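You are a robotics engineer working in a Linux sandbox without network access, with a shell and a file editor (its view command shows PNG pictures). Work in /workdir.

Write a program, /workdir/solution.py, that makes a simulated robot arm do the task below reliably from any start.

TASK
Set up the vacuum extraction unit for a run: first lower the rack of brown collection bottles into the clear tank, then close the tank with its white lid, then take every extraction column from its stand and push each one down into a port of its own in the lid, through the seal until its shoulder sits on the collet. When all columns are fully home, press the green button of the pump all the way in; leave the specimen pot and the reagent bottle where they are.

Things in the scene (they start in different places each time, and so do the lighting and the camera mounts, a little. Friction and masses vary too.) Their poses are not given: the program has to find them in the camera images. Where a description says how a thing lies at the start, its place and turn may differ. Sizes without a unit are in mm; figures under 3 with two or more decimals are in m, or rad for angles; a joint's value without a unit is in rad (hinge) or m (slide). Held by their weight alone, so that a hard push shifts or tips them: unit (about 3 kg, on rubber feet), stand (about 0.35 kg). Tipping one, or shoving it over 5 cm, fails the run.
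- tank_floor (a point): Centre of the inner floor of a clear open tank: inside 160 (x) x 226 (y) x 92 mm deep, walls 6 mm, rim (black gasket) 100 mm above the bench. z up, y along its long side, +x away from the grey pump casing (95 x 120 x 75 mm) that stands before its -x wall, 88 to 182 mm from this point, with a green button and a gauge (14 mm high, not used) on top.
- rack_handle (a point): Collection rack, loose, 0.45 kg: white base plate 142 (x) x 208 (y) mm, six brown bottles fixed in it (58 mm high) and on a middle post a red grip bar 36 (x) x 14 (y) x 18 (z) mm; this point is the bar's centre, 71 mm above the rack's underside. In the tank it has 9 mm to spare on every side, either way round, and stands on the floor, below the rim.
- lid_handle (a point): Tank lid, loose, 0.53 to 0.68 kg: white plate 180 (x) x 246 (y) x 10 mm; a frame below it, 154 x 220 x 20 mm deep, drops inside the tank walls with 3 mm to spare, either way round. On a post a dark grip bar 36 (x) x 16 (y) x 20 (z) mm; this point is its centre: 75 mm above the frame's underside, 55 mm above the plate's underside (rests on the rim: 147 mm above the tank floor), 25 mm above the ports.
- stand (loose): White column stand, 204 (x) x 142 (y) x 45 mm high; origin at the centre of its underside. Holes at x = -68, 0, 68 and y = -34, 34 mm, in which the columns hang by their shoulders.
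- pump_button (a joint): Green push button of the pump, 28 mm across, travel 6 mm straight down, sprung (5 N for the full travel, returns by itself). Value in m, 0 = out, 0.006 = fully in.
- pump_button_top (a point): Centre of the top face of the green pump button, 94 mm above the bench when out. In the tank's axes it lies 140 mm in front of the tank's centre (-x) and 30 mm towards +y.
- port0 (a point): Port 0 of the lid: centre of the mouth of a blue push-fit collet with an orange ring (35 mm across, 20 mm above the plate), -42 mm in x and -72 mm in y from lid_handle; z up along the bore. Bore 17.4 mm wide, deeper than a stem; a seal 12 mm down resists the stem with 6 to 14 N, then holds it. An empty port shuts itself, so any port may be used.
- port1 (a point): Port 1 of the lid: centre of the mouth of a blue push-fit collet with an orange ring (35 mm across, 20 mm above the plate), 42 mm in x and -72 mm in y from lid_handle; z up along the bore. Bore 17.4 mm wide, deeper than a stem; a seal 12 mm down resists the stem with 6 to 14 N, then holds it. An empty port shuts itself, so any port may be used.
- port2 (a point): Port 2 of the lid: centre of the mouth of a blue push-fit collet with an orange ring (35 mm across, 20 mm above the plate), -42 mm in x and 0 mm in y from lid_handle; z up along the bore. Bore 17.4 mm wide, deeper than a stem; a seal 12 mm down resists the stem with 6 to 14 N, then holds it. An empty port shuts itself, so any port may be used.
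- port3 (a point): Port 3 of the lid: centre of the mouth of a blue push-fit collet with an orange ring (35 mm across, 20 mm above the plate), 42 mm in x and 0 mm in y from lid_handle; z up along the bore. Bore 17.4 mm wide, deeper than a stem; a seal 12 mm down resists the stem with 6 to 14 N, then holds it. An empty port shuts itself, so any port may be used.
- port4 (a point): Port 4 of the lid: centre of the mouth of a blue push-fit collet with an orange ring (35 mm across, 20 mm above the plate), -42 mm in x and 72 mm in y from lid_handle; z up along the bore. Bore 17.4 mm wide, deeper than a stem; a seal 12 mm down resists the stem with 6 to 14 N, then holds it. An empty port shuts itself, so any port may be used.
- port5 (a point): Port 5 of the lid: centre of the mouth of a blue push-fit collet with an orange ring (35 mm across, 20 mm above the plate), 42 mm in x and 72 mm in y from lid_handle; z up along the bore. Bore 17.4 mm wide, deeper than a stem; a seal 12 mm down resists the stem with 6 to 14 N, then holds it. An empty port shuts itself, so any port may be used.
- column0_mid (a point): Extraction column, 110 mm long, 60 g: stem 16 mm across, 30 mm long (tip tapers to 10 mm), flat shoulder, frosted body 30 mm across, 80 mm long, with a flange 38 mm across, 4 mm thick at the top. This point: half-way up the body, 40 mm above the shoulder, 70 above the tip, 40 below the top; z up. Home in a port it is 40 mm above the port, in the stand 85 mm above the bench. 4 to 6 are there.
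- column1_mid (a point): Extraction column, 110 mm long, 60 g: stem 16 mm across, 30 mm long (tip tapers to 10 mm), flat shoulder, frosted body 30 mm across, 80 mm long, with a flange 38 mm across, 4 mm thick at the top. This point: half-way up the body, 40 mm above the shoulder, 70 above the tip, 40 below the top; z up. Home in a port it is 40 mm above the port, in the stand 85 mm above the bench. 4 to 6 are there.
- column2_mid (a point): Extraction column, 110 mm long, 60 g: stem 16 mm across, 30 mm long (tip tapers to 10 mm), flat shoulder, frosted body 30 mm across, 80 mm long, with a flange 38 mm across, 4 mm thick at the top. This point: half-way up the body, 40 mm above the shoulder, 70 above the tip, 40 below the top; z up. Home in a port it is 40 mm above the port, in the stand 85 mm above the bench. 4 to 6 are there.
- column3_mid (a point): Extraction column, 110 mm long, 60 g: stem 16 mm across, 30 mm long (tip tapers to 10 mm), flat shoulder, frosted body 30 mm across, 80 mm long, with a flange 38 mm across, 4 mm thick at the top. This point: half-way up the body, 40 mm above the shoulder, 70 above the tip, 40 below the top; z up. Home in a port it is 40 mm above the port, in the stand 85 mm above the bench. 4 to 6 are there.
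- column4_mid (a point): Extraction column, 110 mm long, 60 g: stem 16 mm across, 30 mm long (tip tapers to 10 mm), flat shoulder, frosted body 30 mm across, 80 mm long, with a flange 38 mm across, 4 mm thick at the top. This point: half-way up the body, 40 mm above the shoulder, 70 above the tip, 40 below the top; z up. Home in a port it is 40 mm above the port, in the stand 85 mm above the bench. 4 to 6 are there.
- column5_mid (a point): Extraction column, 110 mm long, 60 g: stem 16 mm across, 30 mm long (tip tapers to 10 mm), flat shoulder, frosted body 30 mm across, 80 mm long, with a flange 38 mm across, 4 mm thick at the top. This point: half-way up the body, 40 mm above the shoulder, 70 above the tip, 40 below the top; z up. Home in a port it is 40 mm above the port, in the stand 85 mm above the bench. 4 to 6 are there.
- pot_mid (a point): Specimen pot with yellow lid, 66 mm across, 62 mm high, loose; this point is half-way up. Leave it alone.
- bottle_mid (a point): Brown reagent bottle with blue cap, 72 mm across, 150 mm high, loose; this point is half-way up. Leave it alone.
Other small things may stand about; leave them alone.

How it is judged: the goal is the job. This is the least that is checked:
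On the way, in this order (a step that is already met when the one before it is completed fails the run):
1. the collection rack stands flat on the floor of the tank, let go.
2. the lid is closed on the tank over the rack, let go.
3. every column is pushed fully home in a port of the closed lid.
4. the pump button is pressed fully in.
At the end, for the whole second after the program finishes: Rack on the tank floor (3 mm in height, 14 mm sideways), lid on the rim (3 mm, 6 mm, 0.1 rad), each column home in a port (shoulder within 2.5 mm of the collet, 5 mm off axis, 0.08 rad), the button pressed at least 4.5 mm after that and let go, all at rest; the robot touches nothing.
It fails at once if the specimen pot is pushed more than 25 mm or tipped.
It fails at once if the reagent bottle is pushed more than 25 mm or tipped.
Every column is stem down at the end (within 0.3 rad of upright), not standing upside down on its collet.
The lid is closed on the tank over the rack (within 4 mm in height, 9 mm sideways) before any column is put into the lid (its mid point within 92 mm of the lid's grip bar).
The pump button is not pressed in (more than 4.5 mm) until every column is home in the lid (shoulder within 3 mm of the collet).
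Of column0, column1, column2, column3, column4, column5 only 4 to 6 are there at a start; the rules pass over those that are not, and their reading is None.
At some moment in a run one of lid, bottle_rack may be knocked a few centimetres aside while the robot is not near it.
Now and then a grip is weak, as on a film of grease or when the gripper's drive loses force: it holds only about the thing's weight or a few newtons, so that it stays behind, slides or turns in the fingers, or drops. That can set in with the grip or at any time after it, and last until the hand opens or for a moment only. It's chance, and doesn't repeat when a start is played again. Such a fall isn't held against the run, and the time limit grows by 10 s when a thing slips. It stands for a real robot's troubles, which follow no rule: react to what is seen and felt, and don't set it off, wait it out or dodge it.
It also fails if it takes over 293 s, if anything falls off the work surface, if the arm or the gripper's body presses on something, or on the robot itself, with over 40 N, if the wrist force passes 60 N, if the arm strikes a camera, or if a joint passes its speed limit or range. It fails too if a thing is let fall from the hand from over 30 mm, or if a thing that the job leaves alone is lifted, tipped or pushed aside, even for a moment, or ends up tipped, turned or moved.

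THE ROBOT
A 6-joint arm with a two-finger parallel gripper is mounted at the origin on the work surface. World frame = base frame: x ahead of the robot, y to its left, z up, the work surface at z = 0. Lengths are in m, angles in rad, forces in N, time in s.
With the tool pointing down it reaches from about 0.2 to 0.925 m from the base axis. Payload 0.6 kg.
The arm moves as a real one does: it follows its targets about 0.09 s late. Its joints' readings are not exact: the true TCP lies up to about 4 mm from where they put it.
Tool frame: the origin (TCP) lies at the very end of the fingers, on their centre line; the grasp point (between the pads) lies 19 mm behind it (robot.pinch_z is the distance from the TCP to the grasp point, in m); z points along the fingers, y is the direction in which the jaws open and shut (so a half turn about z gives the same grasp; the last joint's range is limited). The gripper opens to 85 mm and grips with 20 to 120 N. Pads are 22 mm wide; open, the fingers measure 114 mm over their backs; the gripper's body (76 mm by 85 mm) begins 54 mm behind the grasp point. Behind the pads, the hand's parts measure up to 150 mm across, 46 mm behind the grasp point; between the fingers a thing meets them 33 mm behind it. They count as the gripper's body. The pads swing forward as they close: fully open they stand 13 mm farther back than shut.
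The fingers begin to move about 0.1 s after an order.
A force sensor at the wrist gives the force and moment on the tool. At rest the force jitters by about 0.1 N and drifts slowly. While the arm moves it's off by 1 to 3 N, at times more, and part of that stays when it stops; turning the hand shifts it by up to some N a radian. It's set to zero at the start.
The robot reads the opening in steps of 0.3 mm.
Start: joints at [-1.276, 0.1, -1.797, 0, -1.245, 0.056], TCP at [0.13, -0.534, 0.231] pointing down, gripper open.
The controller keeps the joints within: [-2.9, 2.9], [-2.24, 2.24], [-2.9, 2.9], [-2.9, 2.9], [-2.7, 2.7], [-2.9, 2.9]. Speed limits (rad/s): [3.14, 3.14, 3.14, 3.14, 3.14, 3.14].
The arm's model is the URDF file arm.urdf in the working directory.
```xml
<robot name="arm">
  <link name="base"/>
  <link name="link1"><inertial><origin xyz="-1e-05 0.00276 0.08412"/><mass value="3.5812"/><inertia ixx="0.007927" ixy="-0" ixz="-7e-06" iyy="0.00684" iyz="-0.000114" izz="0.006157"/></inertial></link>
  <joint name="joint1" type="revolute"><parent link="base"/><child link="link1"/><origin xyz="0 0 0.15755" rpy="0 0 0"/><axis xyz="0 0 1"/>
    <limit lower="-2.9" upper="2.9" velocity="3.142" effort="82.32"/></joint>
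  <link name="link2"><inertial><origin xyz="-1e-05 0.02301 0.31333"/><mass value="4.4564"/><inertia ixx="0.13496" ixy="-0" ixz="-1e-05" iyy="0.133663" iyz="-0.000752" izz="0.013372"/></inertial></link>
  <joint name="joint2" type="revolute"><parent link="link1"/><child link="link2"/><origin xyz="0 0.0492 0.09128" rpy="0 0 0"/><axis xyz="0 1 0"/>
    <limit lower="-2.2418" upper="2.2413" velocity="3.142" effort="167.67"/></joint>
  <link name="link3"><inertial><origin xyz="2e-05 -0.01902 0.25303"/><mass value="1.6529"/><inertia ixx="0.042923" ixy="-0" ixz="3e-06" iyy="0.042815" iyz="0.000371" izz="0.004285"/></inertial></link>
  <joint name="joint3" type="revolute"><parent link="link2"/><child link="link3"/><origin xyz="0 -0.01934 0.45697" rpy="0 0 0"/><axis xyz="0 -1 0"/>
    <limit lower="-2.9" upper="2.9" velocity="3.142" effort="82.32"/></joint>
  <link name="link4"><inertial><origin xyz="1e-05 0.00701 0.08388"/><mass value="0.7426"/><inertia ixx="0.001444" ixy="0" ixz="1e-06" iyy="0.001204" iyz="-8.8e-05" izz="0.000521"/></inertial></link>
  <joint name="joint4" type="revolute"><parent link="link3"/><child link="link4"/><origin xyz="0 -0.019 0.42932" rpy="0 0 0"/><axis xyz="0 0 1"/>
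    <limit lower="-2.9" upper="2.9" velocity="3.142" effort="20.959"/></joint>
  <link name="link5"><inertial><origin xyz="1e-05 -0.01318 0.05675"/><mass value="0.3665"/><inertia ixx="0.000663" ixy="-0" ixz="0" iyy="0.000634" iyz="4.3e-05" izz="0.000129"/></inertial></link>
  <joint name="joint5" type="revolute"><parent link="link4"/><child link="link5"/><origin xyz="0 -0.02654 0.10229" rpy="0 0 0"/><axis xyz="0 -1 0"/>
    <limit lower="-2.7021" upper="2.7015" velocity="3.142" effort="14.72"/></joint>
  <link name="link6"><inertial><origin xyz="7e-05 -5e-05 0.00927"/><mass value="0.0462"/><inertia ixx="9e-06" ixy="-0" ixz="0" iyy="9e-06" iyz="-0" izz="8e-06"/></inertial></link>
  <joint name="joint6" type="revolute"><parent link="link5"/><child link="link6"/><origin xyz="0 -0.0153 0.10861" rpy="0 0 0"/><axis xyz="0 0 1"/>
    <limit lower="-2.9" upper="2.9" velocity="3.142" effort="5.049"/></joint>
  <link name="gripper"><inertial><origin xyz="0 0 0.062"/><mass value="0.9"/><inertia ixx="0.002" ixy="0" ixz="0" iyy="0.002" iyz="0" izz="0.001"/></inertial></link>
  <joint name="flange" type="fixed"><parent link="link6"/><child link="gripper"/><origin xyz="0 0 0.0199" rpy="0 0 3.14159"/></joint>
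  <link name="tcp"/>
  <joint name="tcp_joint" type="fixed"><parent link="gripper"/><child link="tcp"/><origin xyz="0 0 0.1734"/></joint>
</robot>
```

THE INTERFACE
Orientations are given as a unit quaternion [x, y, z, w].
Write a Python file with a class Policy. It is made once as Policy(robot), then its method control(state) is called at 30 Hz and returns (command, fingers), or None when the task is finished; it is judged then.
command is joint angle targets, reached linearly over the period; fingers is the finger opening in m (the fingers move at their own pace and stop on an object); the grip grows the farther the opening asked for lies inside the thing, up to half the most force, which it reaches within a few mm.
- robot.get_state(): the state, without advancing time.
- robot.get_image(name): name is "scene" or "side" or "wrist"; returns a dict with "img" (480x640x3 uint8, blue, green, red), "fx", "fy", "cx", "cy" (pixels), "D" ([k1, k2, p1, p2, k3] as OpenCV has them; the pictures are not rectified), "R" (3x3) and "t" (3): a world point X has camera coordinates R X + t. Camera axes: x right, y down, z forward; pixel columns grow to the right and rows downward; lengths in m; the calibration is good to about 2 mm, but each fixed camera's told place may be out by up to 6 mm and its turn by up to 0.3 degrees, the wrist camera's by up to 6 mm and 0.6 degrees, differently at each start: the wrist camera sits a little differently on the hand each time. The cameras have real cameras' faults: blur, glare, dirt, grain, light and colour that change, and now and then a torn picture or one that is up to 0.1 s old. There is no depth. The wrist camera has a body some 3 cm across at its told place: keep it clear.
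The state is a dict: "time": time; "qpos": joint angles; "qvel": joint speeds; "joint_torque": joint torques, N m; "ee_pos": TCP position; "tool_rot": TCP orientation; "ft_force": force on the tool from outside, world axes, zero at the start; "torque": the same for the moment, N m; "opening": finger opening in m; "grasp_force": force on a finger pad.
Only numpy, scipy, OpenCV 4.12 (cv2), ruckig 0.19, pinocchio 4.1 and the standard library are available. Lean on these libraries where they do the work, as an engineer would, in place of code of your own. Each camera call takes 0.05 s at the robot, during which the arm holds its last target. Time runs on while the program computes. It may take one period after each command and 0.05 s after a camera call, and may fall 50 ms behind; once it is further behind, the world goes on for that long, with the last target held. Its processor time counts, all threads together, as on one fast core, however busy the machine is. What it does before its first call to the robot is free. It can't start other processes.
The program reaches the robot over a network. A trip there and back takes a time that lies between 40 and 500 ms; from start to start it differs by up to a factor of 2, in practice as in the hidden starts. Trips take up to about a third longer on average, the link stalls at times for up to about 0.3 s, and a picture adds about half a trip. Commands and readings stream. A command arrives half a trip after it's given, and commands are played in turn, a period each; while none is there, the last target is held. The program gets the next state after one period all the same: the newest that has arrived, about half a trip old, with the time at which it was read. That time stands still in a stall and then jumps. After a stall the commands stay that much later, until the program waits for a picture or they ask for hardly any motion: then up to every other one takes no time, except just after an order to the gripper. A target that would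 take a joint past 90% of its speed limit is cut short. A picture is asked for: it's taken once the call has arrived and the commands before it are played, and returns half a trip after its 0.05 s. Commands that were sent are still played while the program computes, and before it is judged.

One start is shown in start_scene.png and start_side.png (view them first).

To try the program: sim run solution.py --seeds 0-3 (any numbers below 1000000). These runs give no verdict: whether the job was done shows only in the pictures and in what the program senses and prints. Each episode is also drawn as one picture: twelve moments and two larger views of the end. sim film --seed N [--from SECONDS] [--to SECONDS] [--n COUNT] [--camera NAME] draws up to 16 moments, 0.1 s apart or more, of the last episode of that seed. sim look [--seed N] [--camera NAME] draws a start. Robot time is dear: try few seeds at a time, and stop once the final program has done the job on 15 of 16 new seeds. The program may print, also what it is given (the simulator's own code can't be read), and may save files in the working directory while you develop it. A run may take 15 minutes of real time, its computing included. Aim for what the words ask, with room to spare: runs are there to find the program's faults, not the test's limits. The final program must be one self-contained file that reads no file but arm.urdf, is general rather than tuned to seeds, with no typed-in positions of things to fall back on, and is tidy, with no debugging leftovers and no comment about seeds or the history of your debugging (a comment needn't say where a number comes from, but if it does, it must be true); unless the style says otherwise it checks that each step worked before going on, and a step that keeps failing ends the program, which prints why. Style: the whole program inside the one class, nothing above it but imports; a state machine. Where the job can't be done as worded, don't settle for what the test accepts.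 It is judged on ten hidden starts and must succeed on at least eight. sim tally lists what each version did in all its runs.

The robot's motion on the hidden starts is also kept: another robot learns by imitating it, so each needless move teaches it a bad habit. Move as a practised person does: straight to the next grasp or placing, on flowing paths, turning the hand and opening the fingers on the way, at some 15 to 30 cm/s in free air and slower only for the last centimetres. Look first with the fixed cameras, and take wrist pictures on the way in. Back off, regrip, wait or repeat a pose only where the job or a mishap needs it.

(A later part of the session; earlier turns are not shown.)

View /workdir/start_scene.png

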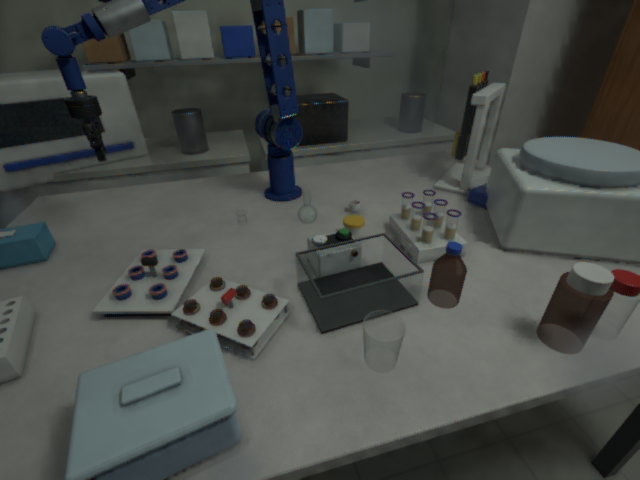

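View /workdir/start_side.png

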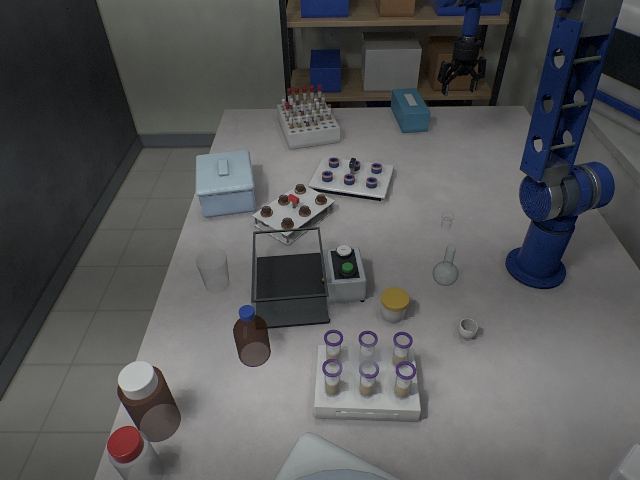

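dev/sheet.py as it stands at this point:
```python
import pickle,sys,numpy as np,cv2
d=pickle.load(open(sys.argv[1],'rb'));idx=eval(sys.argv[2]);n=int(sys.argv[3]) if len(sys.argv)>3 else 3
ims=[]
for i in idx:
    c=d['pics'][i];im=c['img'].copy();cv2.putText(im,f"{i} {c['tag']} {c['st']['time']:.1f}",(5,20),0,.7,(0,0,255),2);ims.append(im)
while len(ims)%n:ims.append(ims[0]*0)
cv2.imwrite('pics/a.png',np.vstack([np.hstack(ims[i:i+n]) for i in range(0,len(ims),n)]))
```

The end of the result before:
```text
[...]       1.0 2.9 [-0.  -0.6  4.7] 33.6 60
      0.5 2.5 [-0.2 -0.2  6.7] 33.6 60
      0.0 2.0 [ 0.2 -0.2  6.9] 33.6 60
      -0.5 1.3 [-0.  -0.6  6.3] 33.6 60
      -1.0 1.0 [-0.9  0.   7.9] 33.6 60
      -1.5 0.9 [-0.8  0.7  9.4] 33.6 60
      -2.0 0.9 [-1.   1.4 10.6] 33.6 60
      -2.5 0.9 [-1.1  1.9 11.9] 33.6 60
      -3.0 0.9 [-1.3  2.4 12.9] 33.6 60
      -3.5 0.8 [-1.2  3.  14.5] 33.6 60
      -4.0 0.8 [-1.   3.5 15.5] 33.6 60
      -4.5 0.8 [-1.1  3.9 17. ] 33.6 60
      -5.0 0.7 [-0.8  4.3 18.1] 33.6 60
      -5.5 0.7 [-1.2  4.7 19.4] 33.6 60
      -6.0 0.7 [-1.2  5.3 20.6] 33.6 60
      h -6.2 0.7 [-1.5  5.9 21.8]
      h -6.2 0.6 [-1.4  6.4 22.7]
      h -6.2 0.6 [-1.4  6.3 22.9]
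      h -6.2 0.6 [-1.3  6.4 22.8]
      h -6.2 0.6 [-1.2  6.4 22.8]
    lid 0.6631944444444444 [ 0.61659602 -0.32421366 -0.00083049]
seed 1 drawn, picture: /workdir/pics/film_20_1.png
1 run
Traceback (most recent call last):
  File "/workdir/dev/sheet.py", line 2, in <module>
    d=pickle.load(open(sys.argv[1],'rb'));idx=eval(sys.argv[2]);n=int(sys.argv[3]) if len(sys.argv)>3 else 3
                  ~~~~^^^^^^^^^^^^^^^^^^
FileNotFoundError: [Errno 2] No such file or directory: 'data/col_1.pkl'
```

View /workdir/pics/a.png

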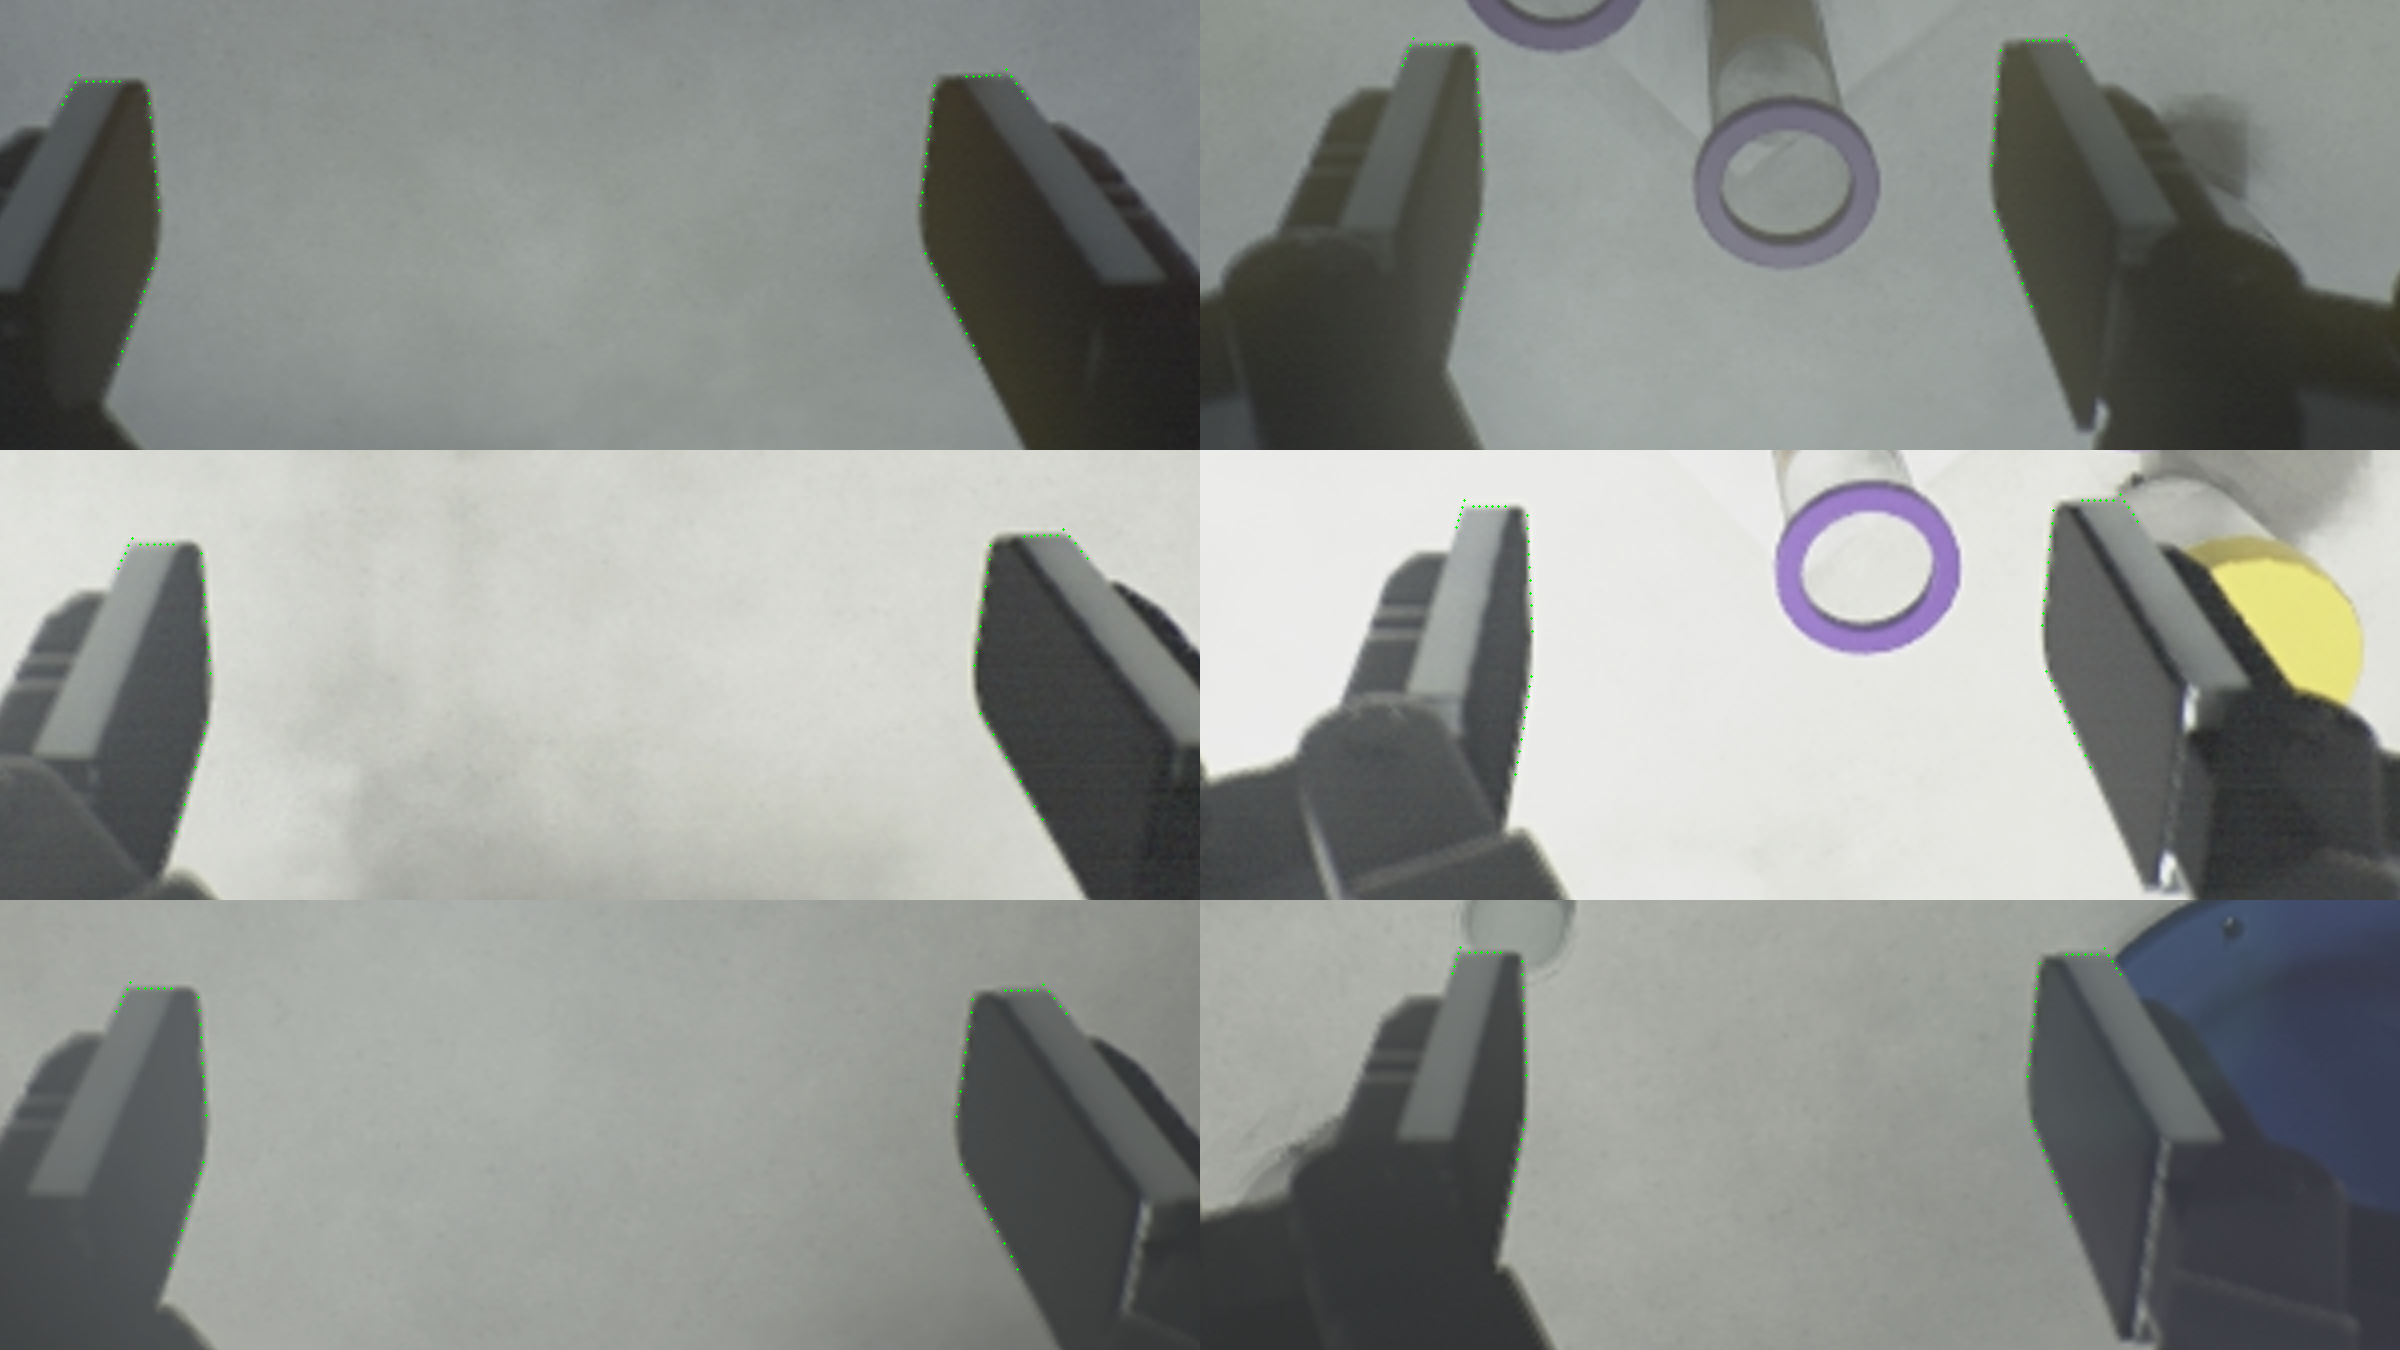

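```bash
cd /workdir; python3 dev/sheet.py data/col_0.pkl "[5,6,7,8,9,10,20,22,23,27,29,30]"
```

View /workdir/pics/a.png

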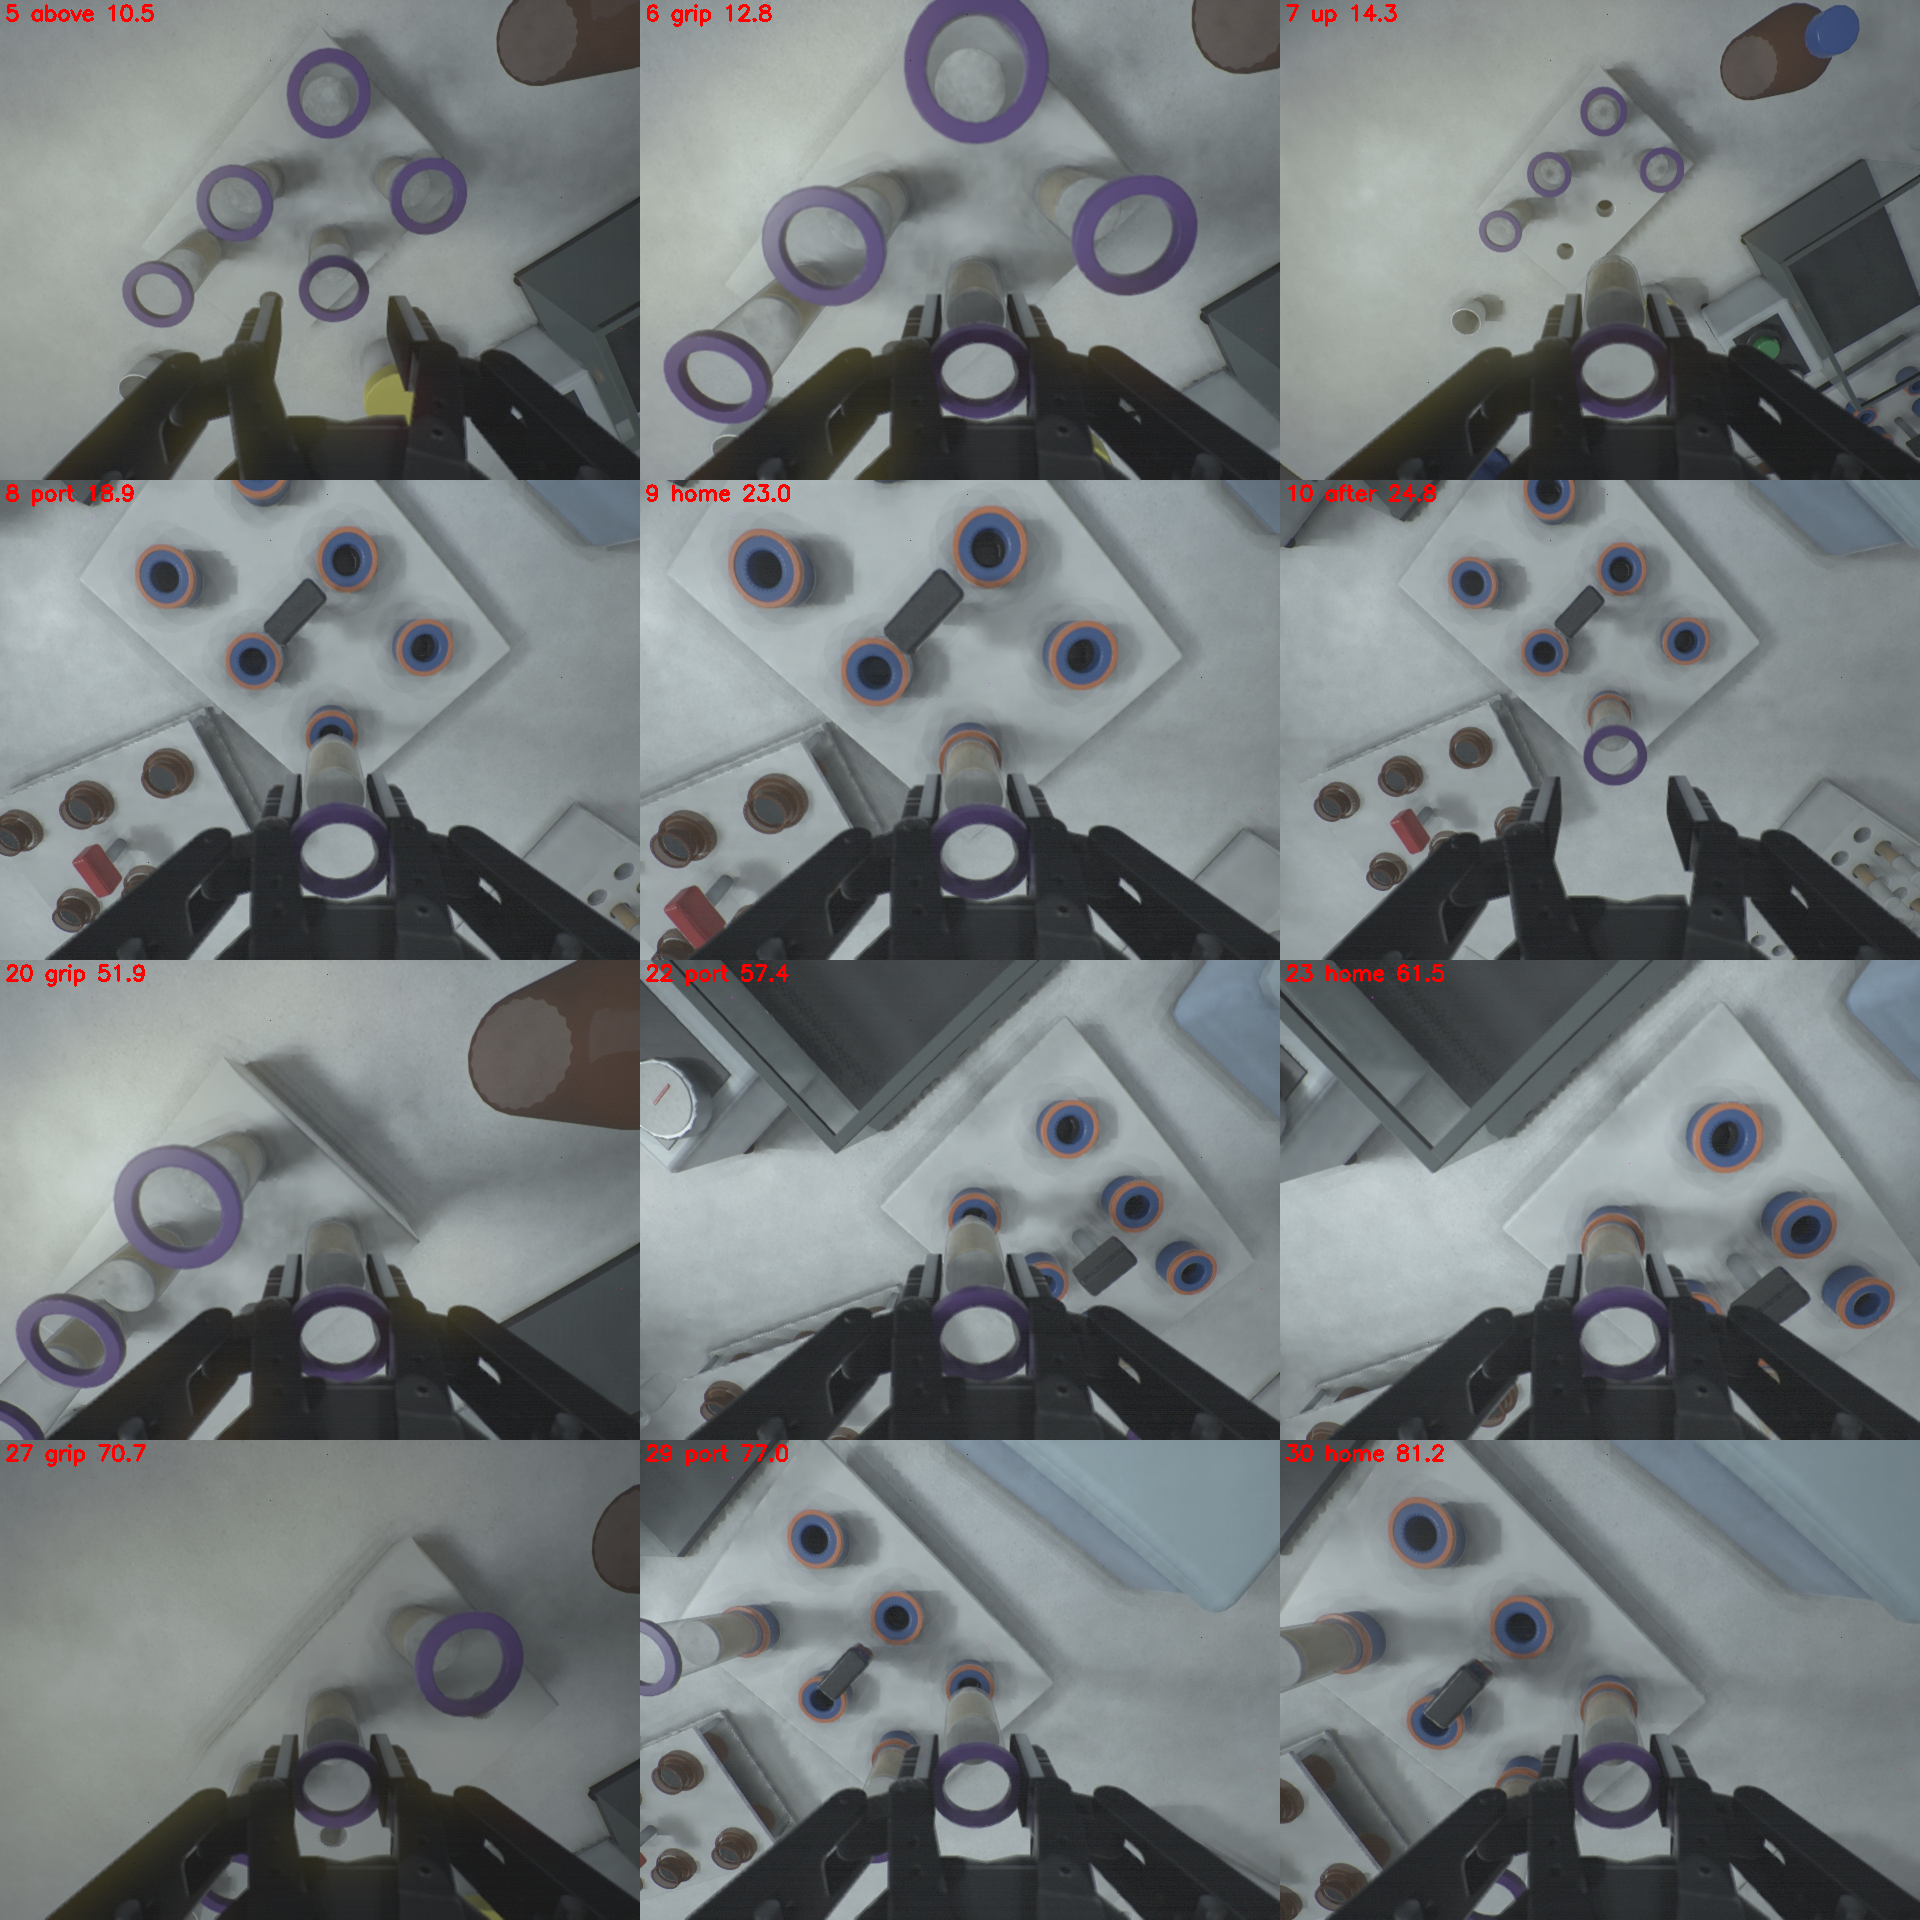

